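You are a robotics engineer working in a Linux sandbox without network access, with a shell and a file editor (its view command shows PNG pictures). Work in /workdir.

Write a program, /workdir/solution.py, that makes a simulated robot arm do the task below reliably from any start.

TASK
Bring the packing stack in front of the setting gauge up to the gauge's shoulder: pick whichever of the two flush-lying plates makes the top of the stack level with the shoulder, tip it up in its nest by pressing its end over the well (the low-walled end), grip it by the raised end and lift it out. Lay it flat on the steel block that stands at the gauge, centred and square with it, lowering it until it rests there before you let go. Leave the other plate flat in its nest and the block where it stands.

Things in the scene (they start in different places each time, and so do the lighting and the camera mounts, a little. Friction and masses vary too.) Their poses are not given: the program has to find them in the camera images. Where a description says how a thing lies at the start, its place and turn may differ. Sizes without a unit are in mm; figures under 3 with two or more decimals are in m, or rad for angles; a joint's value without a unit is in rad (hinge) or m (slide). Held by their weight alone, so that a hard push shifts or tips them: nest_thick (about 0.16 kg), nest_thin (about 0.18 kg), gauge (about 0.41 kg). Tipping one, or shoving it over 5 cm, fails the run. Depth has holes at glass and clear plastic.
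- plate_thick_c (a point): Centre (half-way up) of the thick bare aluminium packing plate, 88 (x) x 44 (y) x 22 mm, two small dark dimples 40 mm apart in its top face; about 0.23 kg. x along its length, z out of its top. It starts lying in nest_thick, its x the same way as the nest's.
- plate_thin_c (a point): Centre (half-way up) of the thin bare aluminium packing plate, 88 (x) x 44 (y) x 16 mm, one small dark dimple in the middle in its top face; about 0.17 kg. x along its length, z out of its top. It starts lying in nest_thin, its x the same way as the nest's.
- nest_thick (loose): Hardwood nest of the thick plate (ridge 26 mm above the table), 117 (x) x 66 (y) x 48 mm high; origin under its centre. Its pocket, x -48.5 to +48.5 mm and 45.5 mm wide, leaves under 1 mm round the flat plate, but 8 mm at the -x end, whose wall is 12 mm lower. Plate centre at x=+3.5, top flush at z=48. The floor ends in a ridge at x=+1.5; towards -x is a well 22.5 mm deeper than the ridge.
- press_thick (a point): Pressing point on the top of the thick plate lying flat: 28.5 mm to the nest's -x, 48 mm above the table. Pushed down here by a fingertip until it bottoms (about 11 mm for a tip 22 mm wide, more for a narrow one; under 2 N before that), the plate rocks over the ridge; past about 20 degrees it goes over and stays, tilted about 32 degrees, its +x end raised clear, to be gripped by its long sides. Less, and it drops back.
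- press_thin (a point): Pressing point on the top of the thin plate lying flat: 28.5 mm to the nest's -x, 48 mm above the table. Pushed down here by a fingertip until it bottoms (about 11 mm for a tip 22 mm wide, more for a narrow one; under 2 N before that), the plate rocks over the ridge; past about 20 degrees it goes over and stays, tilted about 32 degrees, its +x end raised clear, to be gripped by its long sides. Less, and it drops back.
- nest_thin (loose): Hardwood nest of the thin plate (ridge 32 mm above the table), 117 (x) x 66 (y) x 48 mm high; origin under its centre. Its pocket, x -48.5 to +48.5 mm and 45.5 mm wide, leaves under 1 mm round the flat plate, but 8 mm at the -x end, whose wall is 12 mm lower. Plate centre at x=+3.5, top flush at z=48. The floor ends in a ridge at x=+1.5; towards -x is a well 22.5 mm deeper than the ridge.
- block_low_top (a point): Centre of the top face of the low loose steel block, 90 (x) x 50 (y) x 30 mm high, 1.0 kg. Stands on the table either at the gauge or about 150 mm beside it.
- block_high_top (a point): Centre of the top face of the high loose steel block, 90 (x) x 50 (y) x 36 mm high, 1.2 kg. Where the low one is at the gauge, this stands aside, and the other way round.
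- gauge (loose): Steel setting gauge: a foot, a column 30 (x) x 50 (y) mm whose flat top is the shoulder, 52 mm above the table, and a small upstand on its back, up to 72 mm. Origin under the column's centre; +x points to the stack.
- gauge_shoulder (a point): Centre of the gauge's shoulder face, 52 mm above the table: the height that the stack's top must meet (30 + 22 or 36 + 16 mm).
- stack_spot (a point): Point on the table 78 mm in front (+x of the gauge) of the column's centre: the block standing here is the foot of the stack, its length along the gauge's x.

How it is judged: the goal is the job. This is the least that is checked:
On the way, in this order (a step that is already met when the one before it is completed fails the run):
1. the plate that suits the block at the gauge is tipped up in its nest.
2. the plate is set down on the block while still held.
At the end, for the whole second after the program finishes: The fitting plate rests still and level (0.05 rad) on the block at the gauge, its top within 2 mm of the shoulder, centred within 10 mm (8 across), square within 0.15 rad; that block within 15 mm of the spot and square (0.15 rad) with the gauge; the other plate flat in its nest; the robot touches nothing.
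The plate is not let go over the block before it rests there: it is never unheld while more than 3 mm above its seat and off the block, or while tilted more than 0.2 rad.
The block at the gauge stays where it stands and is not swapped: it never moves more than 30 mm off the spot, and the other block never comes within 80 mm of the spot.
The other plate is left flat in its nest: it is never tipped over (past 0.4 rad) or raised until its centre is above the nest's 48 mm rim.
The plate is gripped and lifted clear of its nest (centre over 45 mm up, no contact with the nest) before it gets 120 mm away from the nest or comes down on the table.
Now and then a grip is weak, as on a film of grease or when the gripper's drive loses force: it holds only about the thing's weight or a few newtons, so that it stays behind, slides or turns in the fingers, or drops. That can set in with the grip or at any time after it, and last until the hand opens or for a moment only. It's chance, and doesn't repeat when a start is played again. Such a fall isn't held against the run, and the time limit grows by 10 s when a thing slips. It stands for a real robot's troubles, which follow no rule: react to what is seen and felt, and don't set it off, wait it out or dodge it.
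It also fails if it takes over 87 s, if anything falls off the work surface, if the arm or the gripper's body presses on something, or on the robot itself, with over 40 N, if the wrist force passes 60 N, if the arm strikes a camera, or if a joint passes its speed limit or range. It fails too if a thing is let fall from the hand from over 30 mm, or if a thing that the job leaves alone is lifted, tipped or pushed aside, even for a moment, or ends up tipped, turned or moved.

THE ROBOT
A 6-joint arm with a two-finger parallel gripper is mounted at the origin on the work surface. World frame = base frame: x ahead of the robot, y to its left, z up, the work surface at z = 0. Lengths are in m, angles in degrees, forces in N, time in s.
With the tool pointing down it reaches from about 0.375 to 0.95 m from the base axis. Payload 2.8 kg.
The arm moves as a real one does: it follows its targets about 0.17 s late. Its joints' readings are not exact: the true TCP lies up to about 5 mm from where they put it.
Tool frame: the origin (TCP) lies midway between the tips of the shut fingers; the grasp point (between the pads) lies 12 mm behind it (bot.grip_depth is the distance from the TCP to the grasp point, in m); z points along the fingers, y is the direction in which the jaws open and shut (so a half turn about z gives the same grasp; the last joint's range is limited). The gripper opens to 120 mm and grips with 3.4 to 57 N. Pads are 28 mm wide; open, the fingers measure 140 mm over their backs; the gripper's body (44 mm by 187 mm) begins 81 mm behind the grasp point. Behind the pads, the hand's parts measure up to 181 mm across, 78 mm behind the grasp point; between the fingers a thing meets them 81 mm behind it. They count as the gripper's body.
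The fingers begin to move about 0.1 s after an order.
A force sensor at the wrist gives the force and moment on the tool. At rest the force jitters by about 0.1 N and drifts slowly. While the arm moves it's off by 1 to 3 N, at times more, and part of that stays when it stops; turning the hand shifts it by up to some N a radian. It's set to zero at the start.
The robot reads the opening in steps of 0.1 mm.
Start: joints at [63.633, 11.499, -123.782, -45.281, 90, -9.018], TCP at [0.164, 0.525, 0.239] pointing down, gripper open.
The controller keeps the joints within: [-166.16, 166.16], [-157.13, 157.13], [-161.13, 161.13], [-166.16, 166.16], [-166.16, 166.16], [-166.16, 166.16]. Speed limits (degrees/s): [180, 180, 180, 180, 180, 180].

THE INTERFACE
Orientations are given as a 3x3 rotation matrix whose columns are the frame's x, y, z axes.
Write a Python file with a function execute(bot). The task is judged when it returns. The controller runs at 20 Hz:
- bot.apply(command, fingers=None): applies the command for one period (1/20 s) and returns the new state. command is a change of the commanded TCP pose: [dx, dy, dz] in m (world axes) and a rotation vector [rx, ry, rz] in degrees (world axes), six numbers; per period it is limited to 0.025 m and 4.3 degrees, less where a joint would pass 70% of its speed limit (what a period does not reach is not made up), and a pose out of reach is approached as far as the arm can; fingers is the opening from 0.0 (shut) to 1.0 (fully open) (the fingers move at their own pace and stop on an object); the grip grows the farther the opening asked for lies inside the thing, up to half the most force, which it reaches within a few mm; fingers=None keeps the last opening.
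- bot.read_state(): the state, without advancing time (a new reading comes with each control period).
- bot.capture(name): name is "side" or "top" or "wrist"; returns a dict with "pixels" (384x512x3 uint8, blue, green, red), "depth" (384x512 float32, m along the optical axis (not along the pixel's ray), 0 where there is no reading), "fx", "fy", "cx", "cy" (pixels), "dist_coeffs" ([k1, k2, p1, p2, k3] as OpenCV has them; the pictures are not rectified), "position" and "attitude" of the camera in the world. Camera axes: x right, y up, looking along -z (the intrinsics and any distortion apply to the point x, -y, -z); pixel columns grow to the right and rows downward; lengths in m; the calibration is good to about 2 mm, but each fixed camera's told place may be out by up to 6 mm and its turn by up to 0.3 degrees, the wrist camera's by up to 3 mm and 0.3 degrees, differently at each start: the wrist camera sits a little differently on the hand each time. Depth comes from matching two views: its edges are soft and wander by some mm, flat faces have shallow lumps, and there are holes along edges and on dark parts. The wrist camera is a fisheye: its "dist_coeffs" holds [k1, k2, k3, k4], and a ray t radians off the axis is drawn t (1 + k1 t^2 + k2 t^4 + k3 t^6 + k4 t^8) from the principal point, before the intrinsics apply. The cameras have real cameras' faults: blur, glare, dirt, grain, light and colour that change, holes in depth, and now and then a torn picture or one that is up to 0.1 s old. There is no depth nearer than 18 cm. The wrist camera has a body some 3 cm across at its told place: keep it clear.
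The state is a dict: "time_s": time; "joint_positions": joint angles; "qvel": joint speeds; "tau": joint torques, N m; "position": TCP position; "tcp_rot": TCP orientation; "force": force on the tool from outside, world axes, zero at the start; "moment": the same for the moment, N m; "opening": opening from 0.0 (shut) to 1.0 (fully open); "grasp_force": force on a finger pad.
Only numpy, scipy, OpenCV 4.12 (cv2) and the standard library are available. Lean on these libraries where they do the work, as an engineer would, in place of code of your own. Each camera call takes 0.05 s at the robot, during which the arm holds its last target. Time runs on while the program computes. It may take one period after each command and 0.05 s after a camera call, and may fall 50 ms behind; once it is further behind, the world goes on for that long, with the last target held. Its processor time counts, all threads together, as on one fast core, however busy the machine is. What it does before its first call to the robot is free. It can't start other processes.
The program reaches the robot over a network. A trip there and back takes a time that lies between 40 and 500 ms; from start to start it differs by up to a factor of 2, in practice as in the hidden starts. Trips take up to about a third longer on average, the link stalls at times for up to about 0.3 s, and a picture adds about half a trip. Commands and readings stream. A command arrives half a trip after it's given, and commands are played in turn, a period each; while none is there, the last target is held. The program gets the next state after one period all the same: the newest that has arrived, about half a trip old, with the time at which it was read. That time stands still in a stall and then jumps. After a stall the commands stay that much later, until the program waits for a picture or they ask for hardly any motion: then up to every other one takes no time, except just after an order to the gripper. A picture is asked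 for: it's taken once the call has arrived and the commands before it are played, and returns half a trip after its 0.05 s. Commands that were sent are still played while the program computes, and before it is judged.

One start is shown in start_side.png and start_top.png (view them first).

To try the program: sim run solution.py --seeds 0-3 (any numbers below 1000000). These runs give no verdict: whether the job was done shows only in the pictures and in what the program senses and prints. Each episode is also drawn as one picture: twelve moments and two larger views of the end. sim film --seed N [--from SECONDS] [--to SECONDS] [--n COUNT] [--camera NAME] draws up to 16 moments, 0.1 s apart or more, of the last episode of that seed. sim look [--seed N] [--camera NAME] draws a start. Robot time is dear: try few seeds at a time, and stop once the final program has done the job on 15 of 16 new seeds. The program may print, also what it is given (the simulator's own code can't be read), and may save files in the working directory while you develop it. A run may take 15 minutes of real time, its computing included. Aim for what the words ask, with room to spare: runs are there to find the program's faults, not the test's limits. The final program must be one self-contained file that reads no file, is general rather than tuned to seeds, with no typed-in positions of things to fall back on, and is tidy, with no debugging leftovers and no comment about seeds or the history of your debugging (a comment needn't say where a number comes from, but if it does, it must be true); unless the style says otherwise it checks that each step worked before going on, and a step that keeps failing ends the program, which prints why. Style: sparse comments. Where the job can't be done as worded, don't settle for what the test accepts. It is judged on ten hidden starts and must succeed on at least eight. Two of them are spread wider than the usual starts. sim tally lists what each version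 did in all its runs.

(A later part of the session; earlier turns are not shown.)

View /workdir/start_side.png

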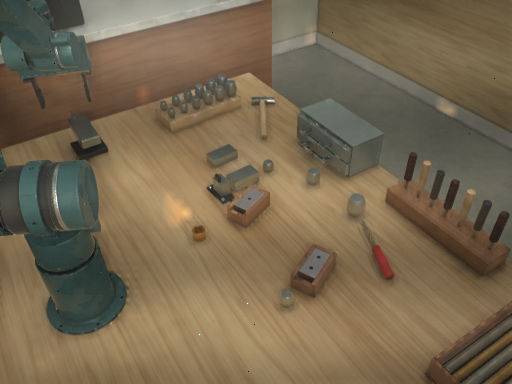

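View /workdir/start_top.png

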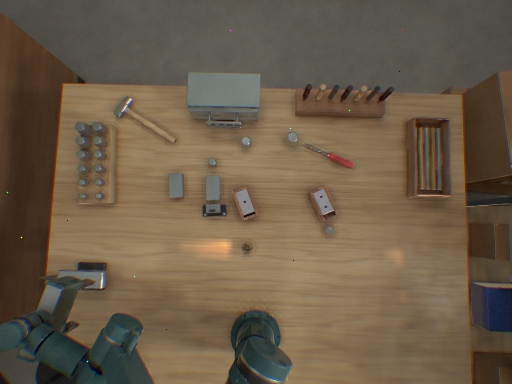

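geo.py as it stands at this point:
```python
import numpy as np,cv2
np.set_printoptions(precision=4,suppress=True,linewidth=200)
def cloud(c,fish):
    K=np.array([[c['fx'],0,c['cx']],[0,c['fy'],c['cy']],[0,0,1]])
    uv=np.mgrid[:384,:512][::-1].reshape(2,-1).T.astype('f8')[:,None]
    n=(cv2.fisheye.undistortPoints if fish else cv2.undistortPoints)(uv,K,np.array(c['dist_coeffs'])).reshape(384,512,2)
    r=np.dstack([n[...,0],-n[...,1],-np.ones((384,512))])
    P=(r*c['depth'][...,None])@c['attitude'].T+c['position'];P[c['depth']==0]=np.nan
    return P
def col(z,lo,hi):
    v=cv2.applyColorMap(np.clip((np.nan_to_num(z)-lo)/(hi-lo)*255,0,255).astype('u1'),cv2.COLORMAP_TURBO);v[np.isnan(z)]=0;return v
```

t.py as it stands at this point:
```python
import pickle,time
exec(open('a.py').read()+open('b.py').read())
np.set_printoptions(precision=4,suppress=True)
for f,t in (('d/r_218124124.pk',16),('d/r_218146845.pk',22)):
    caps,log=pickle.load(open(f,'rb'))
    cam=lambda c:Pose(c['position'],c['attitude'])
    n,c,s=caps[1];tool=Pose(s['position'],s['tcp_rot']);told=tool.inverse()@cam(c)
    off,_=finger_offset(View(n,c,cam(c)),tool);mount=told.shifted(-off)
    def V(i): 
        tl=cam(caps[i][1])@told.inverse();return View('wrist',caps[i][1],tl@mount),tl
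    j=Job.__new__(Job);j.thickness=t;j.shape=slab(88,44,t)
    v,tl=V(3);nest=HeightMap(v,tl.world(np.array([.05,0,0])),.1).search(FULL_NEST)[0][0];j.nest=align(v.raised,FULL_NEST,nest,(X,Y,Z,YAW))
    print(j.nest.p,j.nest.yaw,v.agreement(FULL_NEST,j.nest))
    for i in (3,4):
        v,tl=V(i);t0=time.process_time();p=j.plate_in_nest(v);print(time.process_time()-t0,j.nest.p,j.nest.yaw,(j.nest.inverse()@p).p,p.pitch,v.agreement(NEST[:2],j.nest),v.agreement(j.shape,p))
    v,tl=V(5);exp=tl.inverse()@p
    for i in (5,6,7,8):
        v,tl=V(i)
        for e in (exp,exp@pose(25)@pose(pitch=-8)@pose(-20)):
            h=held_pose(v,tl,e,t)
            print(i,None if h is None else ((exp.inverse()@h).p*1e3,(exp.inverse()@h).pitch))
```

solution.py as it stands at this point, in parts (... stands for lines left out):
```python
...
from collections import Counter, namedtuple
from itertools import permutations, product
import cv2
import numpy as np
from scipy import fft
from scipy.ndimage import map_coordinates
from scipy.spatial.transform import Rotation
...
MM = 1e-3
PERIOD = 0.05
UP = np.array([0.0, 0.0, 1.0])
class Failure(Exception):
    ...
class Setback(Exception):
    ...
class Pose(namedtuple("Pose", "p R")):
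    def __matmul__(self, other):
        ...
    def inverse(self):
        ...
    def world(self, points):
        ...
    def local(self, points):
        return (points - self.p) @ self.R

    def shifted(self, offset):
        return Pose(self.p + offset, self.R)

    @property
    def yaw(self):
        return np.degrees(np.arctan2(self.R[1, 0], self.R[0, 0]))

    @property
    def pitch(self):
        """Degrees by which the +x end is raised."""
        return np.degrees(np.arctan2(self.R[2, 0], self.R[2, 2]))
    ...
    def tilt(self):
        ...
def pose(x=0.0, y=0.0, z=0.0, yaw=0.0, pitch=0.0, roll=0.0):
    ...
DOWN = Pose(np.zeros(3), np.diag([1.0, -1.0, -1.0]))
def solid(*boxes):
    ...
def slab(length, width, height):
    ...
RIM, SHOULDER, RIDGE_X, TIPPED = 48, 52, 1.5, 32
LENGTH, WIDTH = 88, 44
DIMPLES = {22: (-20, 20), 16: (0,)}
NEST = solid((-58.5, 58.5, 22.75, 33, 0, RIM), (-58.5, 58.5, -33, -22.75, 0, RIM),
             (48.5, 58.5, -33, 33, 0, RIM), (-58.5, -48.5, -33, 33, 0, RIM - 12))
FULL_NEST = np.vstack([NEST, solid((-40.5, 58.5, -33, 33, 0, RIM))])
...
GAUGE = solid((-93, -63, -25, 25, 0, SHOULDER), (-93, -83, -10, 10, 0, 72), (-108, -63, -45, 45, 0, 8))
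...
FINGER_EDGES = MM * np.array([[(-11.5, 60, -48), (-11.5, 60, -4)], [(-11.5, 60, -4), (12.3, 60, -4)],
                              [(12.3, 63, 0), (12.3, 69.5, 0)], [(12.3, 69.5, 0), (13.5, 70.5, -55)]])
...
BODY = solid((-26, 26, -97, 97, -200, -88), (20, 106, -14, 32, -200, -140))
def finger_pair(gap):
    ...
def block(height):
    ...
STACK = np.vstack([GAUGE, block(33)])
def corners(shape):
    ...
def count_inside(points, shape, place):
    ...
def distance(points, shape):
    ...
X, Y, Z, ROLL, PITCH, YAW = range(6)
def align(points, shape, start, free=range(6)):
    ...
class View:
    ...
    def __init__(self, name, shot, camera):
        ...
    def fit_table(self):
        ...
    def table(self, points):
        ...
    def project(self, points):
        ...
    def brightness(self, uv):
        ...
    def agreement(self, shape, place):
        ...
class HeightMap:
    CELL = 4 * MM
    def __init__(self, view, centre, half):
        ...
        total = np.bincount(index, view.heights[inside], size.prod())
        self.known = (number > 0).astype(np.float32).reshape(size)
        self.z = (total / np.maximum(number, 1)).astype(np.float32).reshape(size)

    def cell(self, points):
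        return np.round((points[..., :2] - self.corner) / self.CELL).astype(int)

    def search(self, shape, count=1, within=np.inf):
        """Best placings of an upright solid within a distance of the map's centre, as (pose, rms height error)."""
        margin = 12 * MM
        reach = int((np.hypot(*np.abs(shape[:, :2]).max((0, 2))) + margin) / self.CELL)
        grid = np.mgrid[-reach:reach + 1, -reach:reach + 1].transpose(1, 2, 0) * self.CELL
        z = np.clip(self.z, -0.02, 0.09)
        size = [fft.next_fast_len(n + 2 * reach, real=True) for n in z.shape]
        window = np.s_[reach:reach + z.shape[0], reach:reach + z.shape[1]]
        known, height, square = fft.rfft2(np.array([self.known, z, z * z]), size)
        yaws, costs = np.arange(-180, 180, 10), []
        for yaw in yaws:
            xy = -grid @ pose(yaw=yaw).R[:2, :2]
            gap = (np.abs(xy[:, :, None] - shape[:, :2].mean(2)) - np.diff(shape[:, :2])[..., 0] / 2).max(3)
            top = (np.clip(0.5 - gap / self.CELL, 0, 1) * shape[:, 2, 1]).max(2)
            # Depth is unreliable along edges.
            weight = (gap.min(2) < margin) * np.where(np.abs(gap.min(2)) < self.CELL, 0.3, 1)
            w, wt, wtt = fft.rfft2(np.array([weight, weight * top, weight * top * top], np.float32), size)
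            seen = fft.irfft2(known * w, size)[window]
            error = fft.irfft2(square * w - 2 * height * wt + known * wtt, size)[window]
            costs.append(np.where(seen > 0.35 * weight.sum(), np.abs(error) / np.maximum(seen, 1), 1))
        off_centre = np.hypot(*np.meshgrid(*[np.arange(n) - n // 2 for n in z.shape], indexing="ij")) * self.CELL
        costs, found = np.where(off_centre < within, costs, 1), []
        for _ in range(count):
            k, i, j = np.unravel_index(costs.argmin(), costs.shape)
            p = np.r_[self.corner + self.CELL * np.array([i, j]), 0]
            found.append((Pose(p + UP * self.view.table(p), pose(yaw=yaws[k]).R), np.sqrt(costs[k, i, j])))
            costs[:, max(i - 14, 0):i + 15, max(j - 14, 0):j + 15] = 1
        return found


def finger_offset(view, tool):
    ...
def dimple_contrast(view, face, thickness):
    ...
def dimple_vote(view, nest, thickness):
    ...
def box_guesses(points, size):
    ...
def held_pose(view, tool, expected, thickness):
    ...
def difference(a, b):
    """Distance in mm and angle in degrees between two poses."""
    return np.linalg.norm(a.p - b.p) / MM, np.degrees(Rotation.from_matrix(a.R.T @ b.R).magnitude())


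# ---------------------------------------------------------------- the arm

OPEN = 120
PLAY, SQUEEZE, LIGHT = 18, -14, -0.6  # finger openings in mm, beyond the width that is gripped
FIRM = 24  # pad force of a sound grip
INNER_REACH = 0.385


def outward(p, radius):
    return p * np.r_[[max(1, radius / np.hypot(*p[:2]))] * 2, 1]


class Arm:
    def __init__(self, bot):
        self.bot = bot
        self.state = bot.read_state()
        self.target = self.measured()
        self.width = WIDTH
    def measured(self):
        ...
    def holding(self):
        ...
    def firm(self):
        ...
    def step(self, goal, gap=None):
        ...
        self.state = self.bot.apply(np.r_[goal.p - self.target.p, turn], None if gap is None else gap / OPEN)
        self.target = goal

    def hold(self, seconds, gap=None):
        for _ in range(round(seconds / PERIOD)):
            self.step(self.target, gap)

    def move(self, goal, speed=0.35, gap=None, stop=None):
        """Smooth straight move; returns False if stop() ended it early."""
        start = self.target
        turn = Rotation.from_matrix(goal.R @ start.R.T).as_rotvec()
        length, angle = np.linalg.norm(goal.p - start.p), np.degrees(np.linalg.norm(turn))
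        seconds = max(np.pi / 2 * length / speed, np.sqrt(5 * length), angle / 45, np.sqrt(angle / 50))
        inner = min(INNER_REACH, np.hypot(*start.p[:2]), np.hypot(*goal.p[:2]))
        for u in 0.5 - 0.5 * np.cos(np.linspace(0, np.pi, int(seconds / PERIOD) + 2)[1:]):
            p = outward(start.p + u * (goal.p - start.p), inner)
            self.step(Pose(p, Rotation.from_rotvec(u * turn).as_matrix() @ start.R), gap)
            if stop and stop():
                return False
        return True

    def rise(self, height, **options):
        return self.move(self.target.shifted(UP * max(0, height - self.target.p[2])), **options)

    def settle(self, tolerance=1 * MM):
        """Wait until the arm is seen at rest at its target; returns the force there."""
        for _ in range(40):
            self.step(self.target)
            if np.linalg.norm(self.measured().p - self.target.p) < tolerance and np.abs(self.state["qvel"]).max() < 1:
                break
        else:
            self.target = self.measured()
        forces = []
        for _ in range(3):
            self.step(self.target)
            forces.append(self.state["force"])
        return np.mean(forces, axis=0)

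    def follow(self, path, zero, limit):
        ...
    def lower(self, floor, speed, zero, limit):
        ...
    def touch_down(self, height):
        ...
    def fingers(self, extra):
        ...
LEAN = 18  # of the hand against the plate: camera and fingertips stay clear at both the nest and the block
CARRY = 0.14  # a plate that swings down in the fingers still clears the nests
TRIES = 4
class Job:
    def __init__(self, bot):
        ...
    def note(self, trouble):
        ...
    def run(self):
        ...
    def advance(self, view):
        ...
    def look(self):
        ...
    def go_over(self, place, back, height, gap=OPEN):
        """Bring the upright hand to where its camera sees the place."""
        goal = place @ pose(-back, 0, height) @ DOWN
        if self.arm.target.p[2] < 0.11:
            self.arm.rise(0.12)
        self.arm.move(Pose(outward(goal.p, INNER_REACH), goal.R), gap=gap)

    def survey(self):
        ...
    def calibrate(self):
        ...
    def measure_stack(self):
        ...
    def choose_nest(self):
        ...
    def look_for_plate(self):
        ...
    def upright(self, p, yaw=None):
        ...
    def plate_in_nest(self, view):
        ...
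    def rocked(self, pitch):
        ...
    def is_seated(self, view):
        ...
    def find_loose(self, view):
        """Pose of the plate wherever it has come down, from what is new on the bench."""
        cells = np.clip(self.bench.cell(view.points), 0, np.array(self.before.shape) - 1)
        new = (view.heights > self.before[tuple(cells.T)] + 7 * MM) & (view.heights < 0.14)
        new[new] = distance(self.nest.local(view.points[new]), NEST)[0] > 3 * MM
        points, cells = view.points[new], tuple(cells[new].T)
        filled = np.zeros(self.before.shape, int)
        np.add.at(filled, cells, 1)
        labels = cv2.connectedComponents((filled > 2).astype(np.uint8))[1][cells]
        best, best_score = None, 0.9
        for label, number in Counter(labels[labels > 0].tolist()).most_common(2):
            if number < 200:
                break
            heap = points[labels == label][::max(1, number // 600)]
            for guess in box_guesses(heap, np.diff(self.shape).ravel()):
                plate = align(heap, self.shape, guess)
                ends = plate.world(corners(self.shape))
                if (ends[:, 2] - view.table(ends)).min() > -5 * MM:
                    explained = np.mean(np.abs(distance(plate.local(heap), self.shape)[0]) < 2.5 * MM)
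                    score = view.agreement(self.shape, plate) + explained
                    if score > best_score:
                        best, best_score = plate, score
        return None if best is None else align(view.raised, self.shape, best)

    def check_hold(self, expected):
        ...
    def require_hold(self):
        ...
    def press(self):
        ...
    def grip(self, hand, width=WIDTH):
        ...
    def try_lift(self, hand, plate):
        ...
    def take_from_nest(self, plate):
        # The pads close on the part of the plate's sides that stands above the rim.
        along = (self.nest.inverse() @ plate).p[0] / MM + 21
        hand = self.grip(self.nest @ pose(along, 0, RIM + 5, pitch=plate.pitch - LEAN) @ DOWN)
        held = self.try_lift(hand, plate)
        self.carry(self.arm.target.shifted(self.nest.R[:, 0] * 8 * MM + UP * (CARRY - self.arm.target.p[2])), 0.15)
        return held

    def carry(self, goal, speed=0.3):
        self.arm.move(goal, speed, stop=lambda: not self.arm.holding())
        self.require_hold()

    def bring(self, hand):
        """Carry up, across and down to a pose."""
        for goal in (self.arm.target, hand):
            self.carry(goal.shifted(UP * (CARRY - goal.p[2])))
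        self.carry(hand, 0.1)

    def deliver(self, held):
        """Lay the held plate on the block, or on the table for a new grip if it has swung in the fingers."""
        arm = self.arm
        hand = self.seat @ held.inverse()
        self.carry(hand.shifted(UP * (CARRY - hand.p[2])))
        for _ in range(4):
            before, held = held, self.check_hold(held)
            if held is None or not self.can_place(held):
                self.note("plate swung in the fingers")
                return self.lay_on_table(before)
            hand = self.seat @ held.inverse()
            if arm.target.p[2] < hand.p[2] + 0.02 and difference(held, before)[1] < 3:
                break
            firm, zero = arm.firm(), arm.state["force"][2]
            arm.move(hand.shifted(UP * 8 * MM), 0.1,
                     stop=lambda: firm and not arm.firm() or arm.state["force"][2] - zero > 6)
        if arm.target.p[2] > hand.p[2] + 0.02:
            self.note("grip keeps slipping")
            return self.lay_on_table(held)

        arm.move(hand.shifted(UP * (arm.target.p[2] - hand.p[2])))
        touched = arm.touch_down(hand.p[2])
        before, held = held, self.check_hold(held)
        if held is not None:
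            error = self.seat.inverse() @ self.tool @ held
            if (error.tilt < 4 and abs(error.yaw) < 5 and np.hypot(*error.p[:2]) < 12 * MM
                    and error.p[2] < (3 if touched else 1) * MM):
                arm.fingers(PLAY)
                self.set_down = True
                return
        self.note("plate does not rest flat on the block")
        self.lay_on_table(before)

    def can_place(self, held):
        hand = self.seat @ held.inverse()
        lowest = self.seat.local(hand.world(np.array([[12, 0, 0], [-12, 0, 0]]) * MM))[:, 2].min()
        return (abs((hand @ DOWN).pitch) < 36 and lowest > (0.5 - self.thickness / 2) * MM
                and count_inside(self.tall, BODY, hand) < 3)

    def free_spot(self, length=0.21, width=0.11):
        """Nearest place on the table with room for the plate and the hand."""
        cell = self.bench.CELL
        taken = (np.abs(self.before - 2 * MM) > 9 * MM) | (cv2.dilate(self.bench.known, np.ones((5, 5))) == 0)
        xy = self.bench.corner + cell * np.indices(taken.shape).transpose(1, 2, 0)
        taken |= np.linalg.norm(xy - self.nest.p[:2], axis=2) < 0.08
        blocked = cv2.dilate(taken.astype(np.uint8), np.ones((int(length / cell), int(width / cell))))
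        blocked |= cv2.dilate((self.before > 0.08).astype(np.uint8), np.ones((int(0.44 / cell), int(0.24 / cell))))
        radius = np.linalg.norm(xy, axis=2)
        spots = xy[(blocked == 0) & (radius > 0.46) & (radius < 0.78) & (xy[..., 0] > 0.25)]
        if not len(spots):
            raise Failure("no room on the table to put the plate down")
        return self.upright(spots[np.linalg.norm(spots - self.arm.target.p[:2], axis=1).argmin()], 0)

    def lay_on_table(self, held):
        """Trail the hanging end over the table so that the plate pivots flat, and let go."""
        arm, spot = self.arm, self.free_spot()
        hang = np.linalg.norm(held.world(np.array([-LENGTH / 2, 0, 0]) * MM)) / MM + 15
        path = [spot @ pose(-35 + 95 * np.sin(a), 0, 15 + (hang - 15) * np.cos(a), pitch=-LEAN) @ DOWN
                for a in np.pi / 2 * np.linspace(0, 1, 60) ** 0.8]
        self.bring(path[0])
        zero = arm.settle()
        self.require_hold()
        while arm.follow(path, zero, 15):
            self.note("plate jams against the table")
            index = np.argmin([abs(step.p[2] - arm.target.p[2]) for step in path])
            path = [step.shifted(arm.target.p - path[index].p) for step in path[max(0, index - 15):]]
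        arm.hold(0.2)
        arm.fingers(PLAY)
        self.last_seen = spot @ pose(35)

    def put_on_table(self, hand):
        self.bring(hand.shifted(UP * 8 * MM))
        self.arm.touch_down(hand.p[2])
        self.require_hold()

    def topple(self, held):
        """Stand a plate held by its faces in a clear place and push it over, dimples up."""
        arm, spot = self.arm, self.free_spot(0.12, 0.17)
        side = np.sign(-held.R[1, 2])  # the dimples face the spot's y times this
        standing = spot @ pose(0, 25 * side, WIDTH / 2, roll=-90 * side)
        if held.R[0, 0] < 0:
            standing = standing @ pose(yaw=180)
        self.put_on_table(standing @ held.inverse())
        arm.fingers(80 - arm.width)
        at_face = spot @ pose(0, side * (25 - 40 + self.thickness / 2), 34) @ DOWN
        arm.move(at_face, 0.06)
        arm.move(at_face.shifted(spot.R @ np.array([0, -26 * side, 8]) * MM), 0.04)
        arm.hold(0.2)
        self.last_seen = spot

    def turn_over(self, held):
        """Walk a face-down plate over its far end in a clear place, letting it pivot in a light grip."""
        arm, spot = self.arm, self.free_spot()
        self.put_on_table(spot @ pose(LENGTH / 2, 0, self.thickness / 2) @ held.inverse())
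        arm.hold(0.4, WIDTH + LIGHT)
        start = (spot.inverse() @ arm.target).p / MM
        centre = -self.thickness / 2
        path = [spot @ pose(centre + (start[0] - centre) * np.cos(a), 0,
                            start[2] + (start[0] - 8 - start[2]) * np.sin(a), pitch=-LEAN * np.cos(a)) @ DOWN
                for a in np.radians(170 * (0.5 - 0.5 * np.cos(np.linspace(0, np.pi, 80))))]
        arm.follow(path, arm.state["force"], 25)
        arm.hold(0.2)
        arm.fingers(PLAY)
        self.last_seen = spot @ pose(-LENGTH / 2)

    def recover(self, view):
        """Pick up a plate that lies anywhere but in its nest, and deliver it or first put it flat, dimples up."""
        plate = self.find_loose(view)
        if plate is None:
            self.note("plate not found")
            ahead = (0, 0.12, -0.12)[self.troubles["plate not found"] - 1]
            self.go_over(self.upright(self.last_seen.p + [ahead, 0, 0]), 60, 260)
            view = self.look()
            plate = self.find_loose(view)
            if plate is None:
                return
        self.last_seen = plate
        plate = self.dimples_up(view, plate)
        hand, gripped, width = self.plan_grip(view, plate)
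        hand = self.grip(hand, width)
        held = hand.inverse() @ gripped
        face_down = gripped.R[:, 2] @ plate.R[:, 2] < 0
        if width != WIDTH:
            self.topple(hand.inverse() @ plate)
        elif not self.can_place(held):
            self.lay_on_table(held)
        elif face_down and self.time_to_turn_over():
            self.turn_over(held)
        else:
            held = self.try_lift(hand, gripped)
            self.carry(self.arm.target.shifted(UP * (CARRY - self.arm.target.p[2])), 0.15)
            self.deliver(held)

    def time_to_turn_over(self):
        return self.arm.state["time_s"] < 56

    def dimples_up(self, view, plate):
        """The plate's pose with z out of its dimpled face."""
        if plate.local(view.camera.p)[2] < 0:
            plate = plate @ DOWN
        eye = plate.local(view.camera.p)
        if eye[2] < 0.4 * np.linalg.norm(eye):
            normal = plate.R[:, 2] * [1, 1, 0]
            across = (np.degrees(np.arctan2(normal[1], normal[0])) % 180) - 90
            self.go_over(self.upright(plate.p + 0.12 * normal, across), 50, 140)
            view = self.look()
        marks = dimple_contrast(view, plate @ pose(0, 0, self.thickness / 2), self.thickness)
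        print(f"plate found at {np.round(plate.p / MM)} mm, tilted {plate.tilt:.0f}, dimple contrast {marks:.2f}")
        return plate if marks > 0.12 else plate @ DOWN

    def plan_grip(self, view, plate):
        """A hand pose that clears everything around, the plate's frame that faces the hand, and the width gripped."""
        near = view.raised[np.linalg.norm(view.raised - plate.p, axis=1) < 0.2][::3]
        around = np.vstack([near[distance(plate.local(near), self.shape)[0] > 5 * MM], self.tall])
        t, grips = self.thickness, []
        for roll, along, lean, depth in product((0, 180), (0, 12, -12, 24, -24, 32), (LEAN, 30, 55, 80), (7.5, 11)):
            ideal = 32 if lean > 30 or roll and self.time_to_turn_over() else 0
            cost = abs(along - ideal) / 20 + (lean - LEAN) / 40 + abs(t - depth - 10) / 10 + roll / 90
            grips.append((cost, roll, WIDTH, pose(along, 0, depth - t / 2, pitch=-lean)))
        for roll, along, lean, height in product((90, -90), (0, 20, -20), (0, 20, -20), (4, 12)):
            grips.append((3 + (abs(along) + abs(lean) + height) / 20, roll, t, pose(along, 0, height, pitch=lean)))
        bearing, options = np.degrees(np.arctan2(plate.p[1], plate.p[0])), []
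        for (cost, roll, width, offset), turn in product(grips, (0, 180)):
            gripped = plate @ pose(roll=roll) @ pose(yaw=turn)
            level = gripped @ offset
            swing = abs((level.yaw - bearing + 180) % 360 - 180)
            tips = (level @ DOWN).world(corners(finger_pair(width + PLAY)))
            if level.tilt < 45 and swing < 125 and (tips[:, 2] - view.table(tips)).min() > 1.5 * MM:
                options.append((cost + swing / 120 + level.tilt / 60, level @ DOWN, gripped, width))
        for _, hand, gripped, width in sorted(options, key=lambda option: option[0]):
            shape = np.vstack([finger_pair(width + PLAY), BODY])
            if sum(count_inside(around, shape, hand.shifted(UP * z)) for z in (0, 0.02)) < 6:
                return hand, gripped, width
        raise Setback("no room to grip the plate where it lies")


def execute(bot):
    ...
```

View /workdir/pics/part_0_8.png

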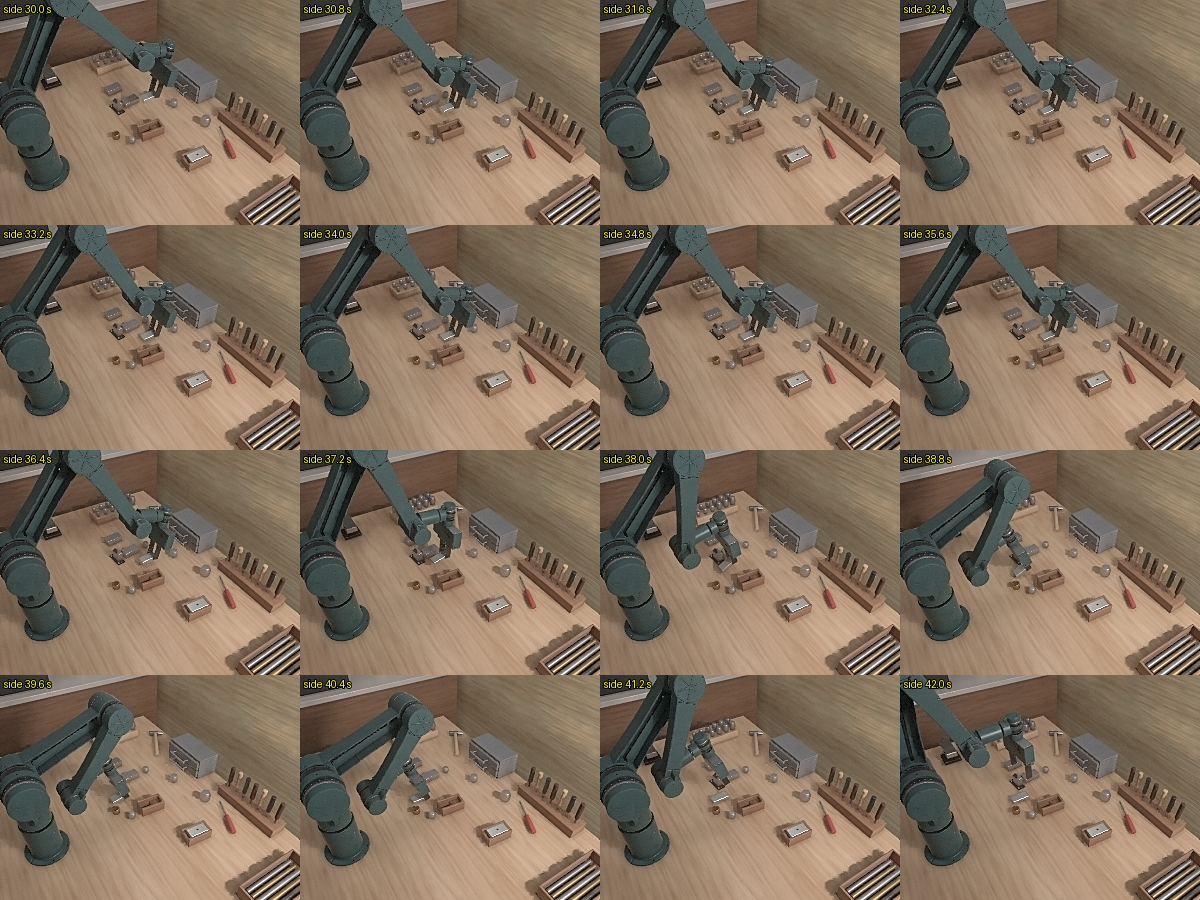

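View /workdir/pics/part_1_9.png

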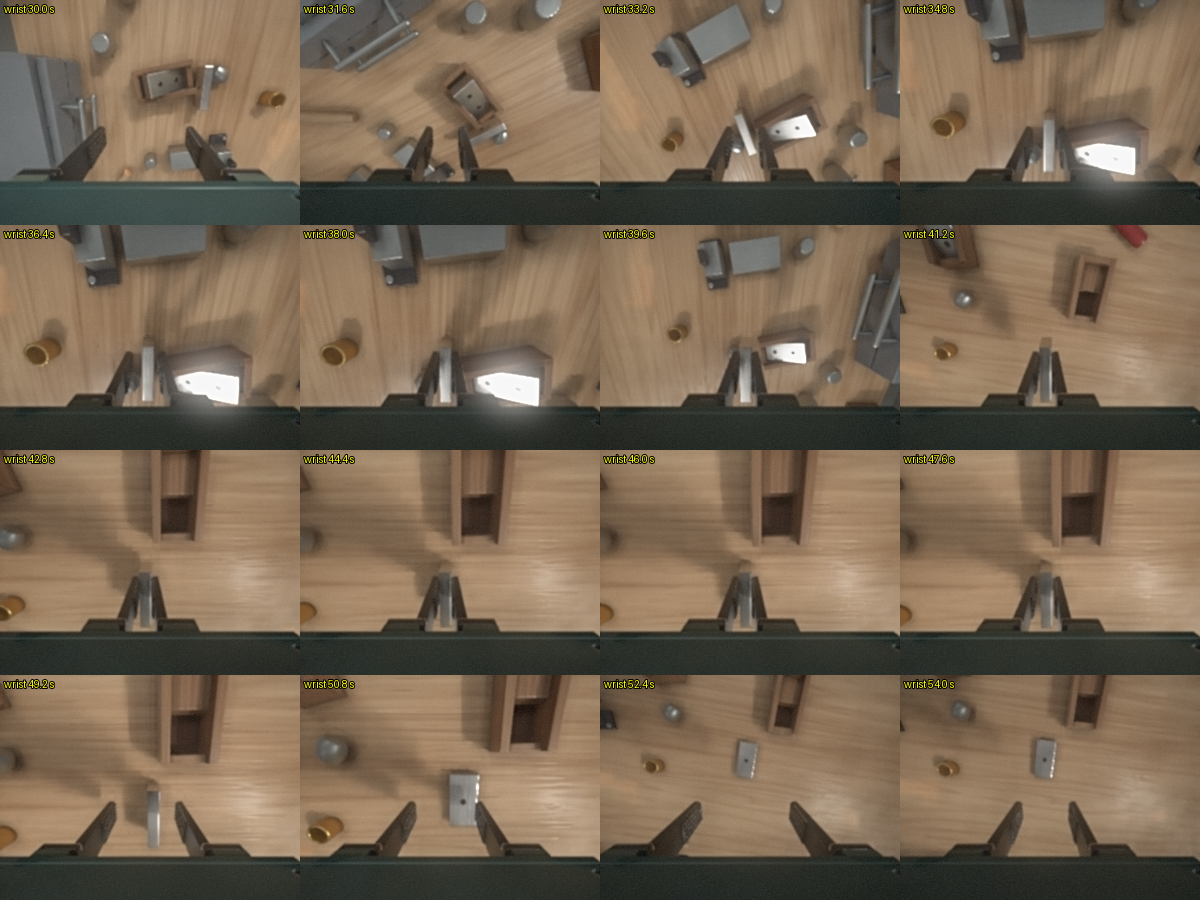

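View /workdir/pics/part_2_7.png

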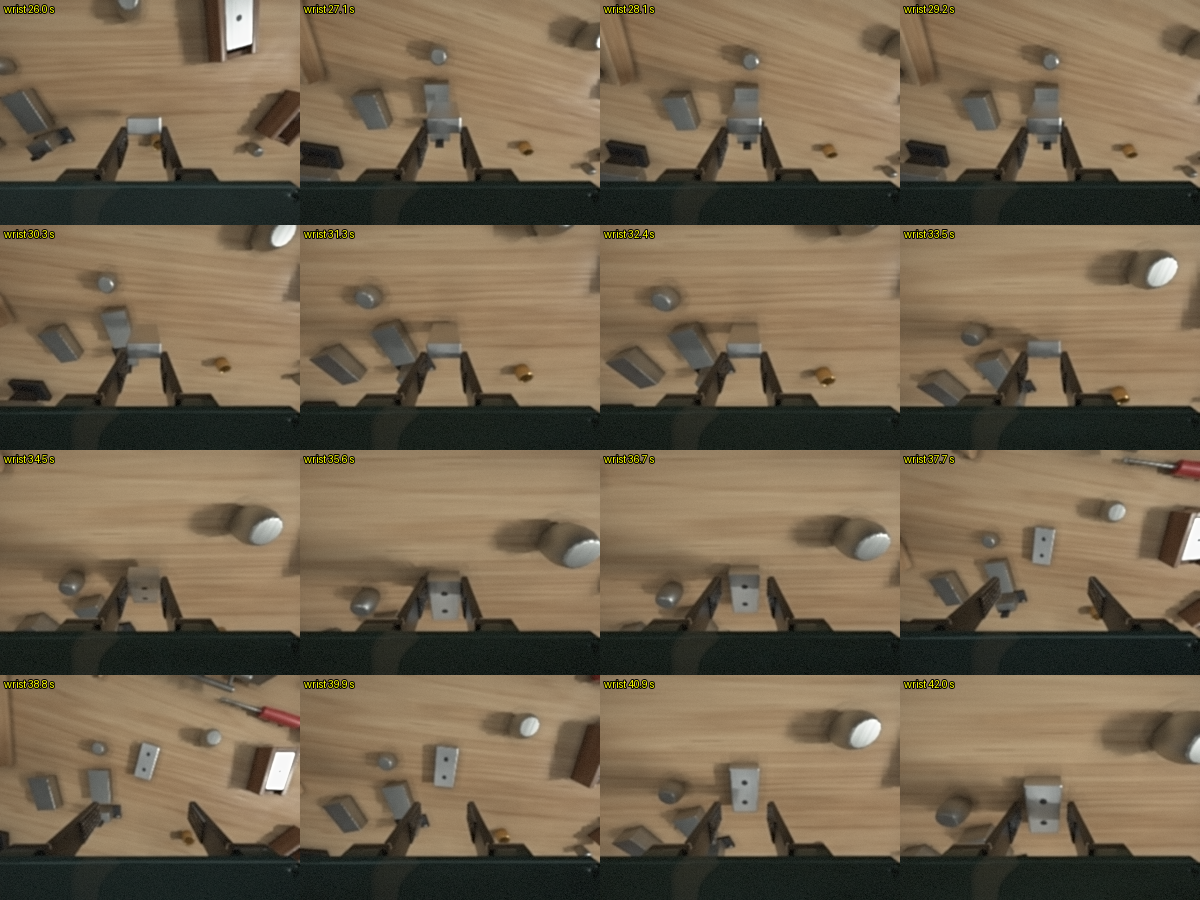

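```bash
cd /workdir; cat > ed.py <<'E'
s=open('solution.py').read()
def rep(a,b,n=1):
    global s
    assert s.count(a)==n,(a,s.count(a)); s=s.replace(a,b)
def between(a,b,new):
    global s
    i=s.index(a);j=s.index(b,i);s=s[:i]+new+s[j:]
def save(): open('solution.py','w').write(s)
E
python3 - <<'E'
exec(open('ed.py').read())
rep("18, -14, -0.6","18, -14, -0.2")
between("    def move(self, goal","    def rise(",'''    def move(self, goal, speed=0.35, gap=None, stop=None, bow=0.0):
        """Smooth move, straight or bowed sideways; ends early if stop() says so."""
        start = self.target
        turn = Rotation.from_matrix(goal.R @ start.R.T).as_rotvec()
        length = np.hypot(np.linalg.norm(goal.p - start.p), 2.3 * bow)
        angle = np.degrees(np.linalg.norm(turn))
        seconds = max(np.pi / 2 * length / speed, np.sqrt(5 * length), angle / 45, np.sqrt(angle / 50))
        shares = 0.5 - 0.5 * np.cos(np.linspace(0, np.pi, int(seconds / PERIOD) + 2)[1:])
        for p, share in zip(route(start.p, goal.p, bow, shares), shares):
            self.step(Pose(p, Rotation.from_rotvec(share * turn).as_matrix() @ start.R), gap)
            if stop and stop():
                break

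''')
between("    def rise(","    def settle(","")
rep("self.arm.rise(0.12)","self.arm.move(self.arm.target.at_height(0.12))")
rep('''    @property
    def yaw(self):''','''    def at_height(self, z):
        return Pose(np.r_[self.p[:2], z], self.R)

    @property
    def yaw(self):''')
rep('''    return p * np.r_[[max(1, radius / np.hypot(*p[:2]))] * 2, 1]
''','''    return p * np.r_[[max(1, radius / np.hypot(*p[:2]))] * 2, 1]


def route(start, goal, bow, shares):
    side = np.cross(goal - start, UP)
    side /= np.linalg.norm(side) + 1e-9
    inner = min(INNER_REACH, np.hypot(*start[:2]), np.hypot(*goal[:2]))
    return np.array([outward(start + u * (goal - start) + 4 * u * (1 - u) * bow * side, inner) for u in shares])
''')
between("    def carry(self, goal","    def deliver(",'''    def carry(self, goal, speed=0.3, bow=0.0):
        self.arm.move(goal, speed, stop=lambda: not self.arm.holding(), bow=bow)
        self.require_hold()

    def carry_over(self, hand):
        """Carry up and across, on the way that least endangers other things should the plate fall."""
        self.carry(self.arm.target.at_height(CARRY), 0.15)
        goal = hand.at_height(CARRY)
        things = sum(weight * cv2.dilate((self.before > height).astype(np.float32), np.ones((size, size)))
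                     for weight, height, size in ((1, 0.012, 25), (3, 0.04, 25), (30, 0.09, 45)))
        risk = 1 + cv2.blur(things, (11, 11))

        def cost(bow):
            path = route(self.arm.target.p, goal.p, bow, np.linspace(0, 1, 40))
            middles = (path[1:] + path[:-1]) / 2 - 0.02 * goal.R[:, 0]
            return risk[self.bench.index(middles)] @ np.linalg.norm(np.diff(path, axis=0), axis=1)

        self.carry(goal, bow=min(np.linspace(-0.4, 0.4, 17) * np.linalg.norm(goal.p - self.arm.target.p), key=cost))

    def bring(self, hand):
        self.carry_over(hand)
        self.carry(hand, 0.12)

''')
rep('''        self.carry(hand.shifted(UP * (CARRY - hand.p[2])))
''','''        self.carry_over(hand)
''')
rep('''        self.carry(self.arm.target.shifted(self.nest.R[:, 0] * 8 * MM + UP * (CARRY - self.arm.target.p[2])), 0.15)
''','''        self.carry(hand.shifted(self.nest.R[:, 0] * 8 * MM).at_height(CARRY), 0.15)
''')
rep('''            held = self.try_lift(hand, gripped)
            self.carry(self.arm.target.shifted(UP * (CARRY - self.arm.target.p[2])), 0.15)
            self.deliver(held)
''','''            self.deliver(self.try_lift(hand, gripped))
''')
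rep("arm.move(hand.shifted(UP * (arm.target.p[2] - hand.p[2])))","arm.move(hand.at_height(arm.target.p[2]))")
rep('''    def search(self, shape''','''    def index(self, points):
        return tuple(np.clip(self.cell(points), 0, np.array(self.z.shape) - 1).T)

    def search(self, shape''')
rep('''        cells = np.clip(self.bench.cell(view.points), 0, np.array(self.before.shape) - 1)
        new = (view.heights > self.before[tuple(cells.T)] + 7 * MM) & (view.heights < 0.14)
''','''        new = (view.heights > self.before[self.bench.index(view.points)] + 7 * MM) & (view.heights < 0.14)
''')
rep("        points, cells = view.points[new], tuple(cells[new].T)\n","        points = view.points[new]\n        cells = self.bench.index(points)\n")
between("    def put_on_table(","    def topple(","")
rep("self.put_on_table(standing @ held.inverse())","self.bring((standing @ held.inverse()).shifted(UP * 1.5 * MM))\n        arm.settle()")
rep('''        arm, spot = self.arm, self.free_spot()
        self.put_on_table(spot @ pose(LENGTH / 2, 0, self.thickness / 2) @ held.inverse())
        arm.hold(0.4, WIDTH + LIGHT)
''','''        arm, spot = self.arm, self.free_spot(0.23, 0.11, 0.52)
        self.bring(spot @ pose(LENGTH / 2, 0, self.thickness / 2 + 2) @ held.inverse())
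        arm.hold(0.3)
        for extra in (LIGHT, LIGHT / 2):
            arm.hold(0.8, WIDTH + extra)
            if arm.state["grasp_force"] < 7:
                break
''')
rep("def free_spot(self, length=0.21, width=0.11):","def free_spot(self, length, width, nearest=0.44):")
rep("arm, spot = self.arm, self.free_spot()","arm, spot = self.arm, self.free_spot(0.21, 0.11)")
rep("(radius > 0.46)","(radius > nearest)")
rep("start[2] + (start[0] - 8 - start[2]) * np.sin(a)","start[2] + (start[0] - 6 - start[2]) * np.sin(a)")
rep('''        hand, gripped, width = self.plan_grip(view, plate)
''','''        # Either face up gives the same stack, so a face-down plate is turned over only while there is time.
        may_turn = self.arm.state["time_s"] < 46
        hand, gripped, width = self.plan_grip(view, plate, may_turn)
''')
rep("elif face_down and self.time_to_turn_over():","elif face_down and may_turn:")
between("    def time_to_turn_over","    def dimples_up","")
rep("def plan_grip(self, view, plate):","def plan_grip(self, view, plate, may_turn):")
rep("roll and self.time_to_turn_over()","roll and may_turn")
rep('''                options.append((cost + swing / 120 + level.tilt / 60, level @ DOWN, gripped, width))''','''                cost += swing / 120 + level.tilt / 60 + abs(level.yaw - self.arm.target.yaw) / 180
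                options.append((cost, level @ DOWN, gripped, width))''')
save()
E
cat > t.py <<'E'
import pickle,glob
from solution import *
from geo import col
ims=[]
for f in sorted(glob.glob('d/st_*')):
    c=pickle.load(open(f,'rb'))[0][1];v=View('top',c,Pose(c['position'],c['attitude']))
    b=HeightMap(v,(0.58,0),np.array([.42,.72]));bf=cv2.dilate(cv2.medianBlur(b.z,3),np.ones((5,5)))
    im=col(bf,-.005,.03);im[bf<.007]//=3
    ims.append(cv2.resize(im[::-1,::-1],None,fx=1.4,fy=1.4))
cv2.imwrite('m.png',np.vstack([np.hstack(ims[i:i+3]) for i in range(0,12,3)]))
E
python3 t.py
```

View /workdir/m.png

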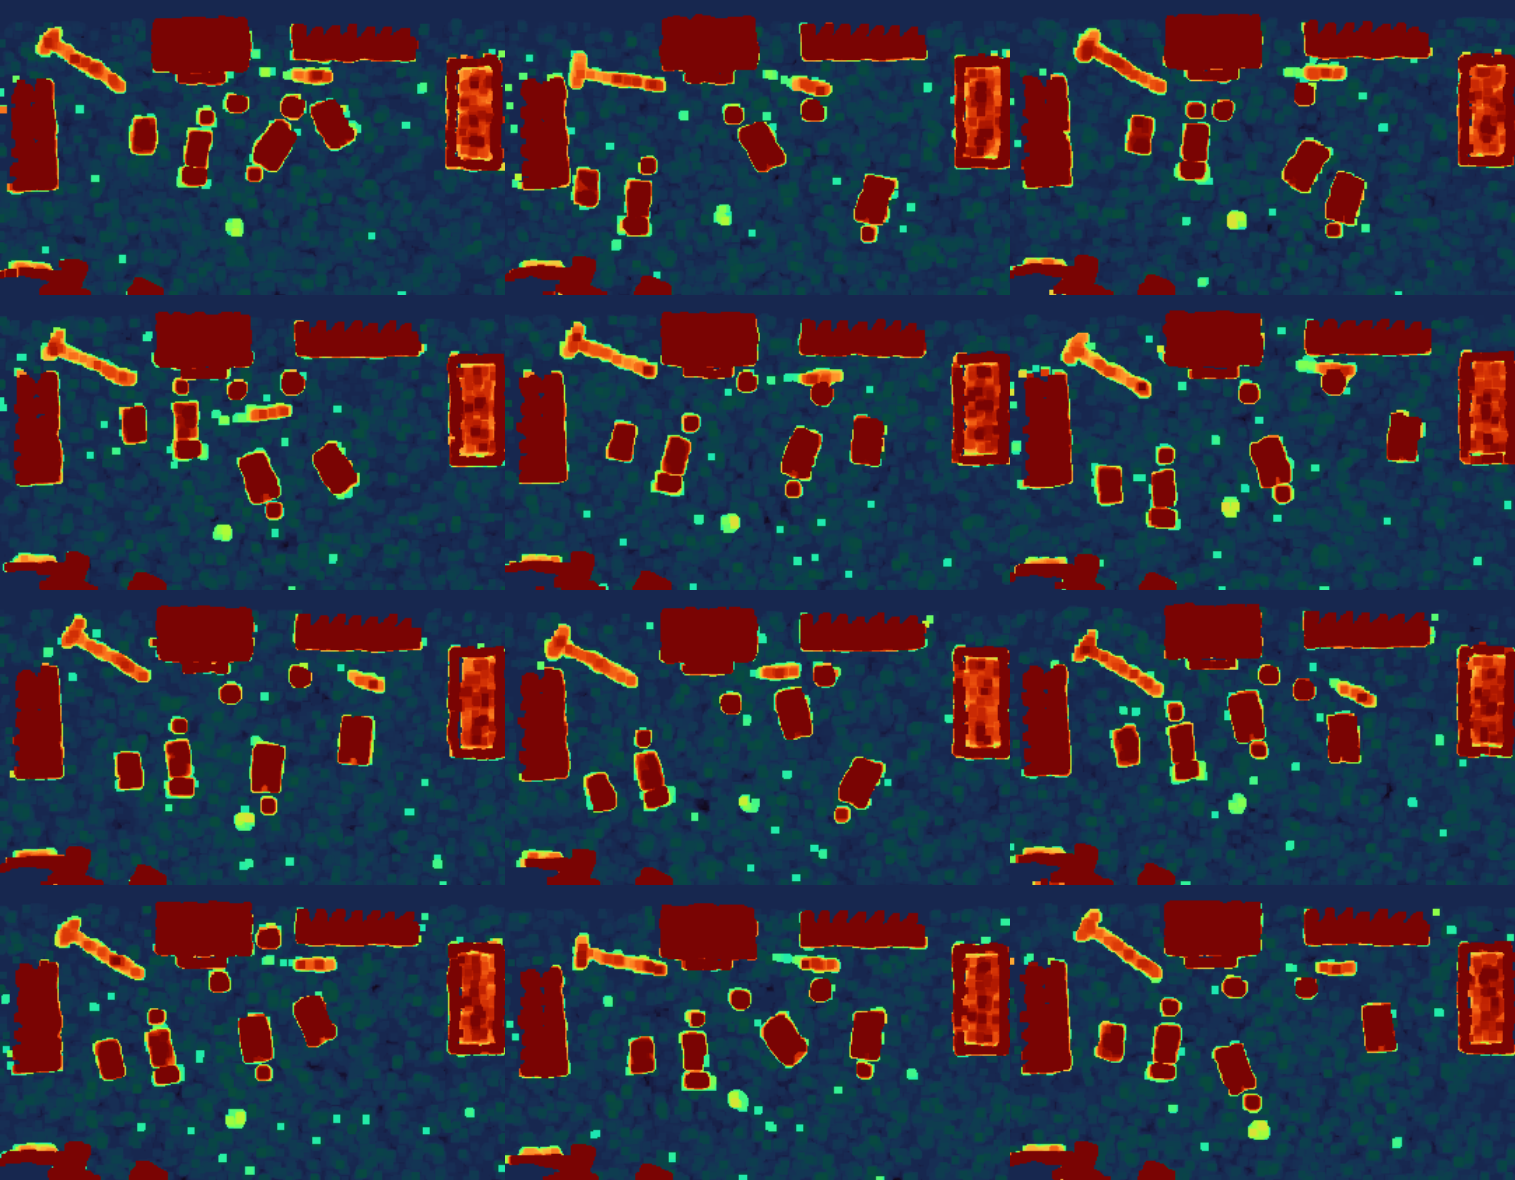

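```bash
cd /workdir; python3 - <<'E'
exec(open('ed.py').read())
between("        taken = (np.abs(self.before","        xy = self.bench.corner",'''        taken = np.abs(cv2.GaussianBlur(self.bench.z, (0, 0), 1.8)) > 5.2 * MM
        taken |= cv2.dilate(self.bench.known, np.ones((5, 5))) == 0
''')
save()
E
cat > t.py <<'E'
import pickle,glob
from solution import *
from geo import col
import types
ims=[]
for f in sorted(glob.glob('d/st_*')):
    c=pickle.load(open(f,'rb'))[0][1];v=View('top',c,Pose(c['position'],c['attitude']))
    b=HeightMap(v,(0.58,0),np.array([.42,.72]));bf=cv2.dilate(cv2.medianBlur(b.z,3),np.ones((5,5)))
    g=cv2.GaussianBlur(b.z,(0,0),1.8)
    im=col(g,-.005,.02);im[abs(g)<.0052]//=3
    j=Job.__new__(Job);j.bench=b;j.before=bf;h=HeightMap(v,(.58,0),np.array([.3,.56]));j.stack=h.search(STACK)[0][0];j.nest=h.search(FULL_NEST)[0][0]
    j.arm=types.SimpleNamespace(target=j.stack)
    for a,k in (((.21,.11),(0,255,0)),((.23,.11,.52),(255,255,255)),((.12,.17),(255,0,255))):
        try:
            p=j.free_spot(*a).p[:2];d=np.array(a[:2])/2
            cv2.rectangle(im,tuple(b.cell(p-d)[::-1].tolist()),tuple(b.cell(p+d)[::-1].tolist()),k)
        except Failure: print(f,a,'none')
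    ims.append(cv2.resize(im[::-1,::-1],None,fx=1.4,fy=1.4))
cv2.imwrite('m.png',np.vstack([np.hstack(ims[i:i+3]) for i in range(0,12,3)]))
E
python3 t.py
```

View /workdir/m.png

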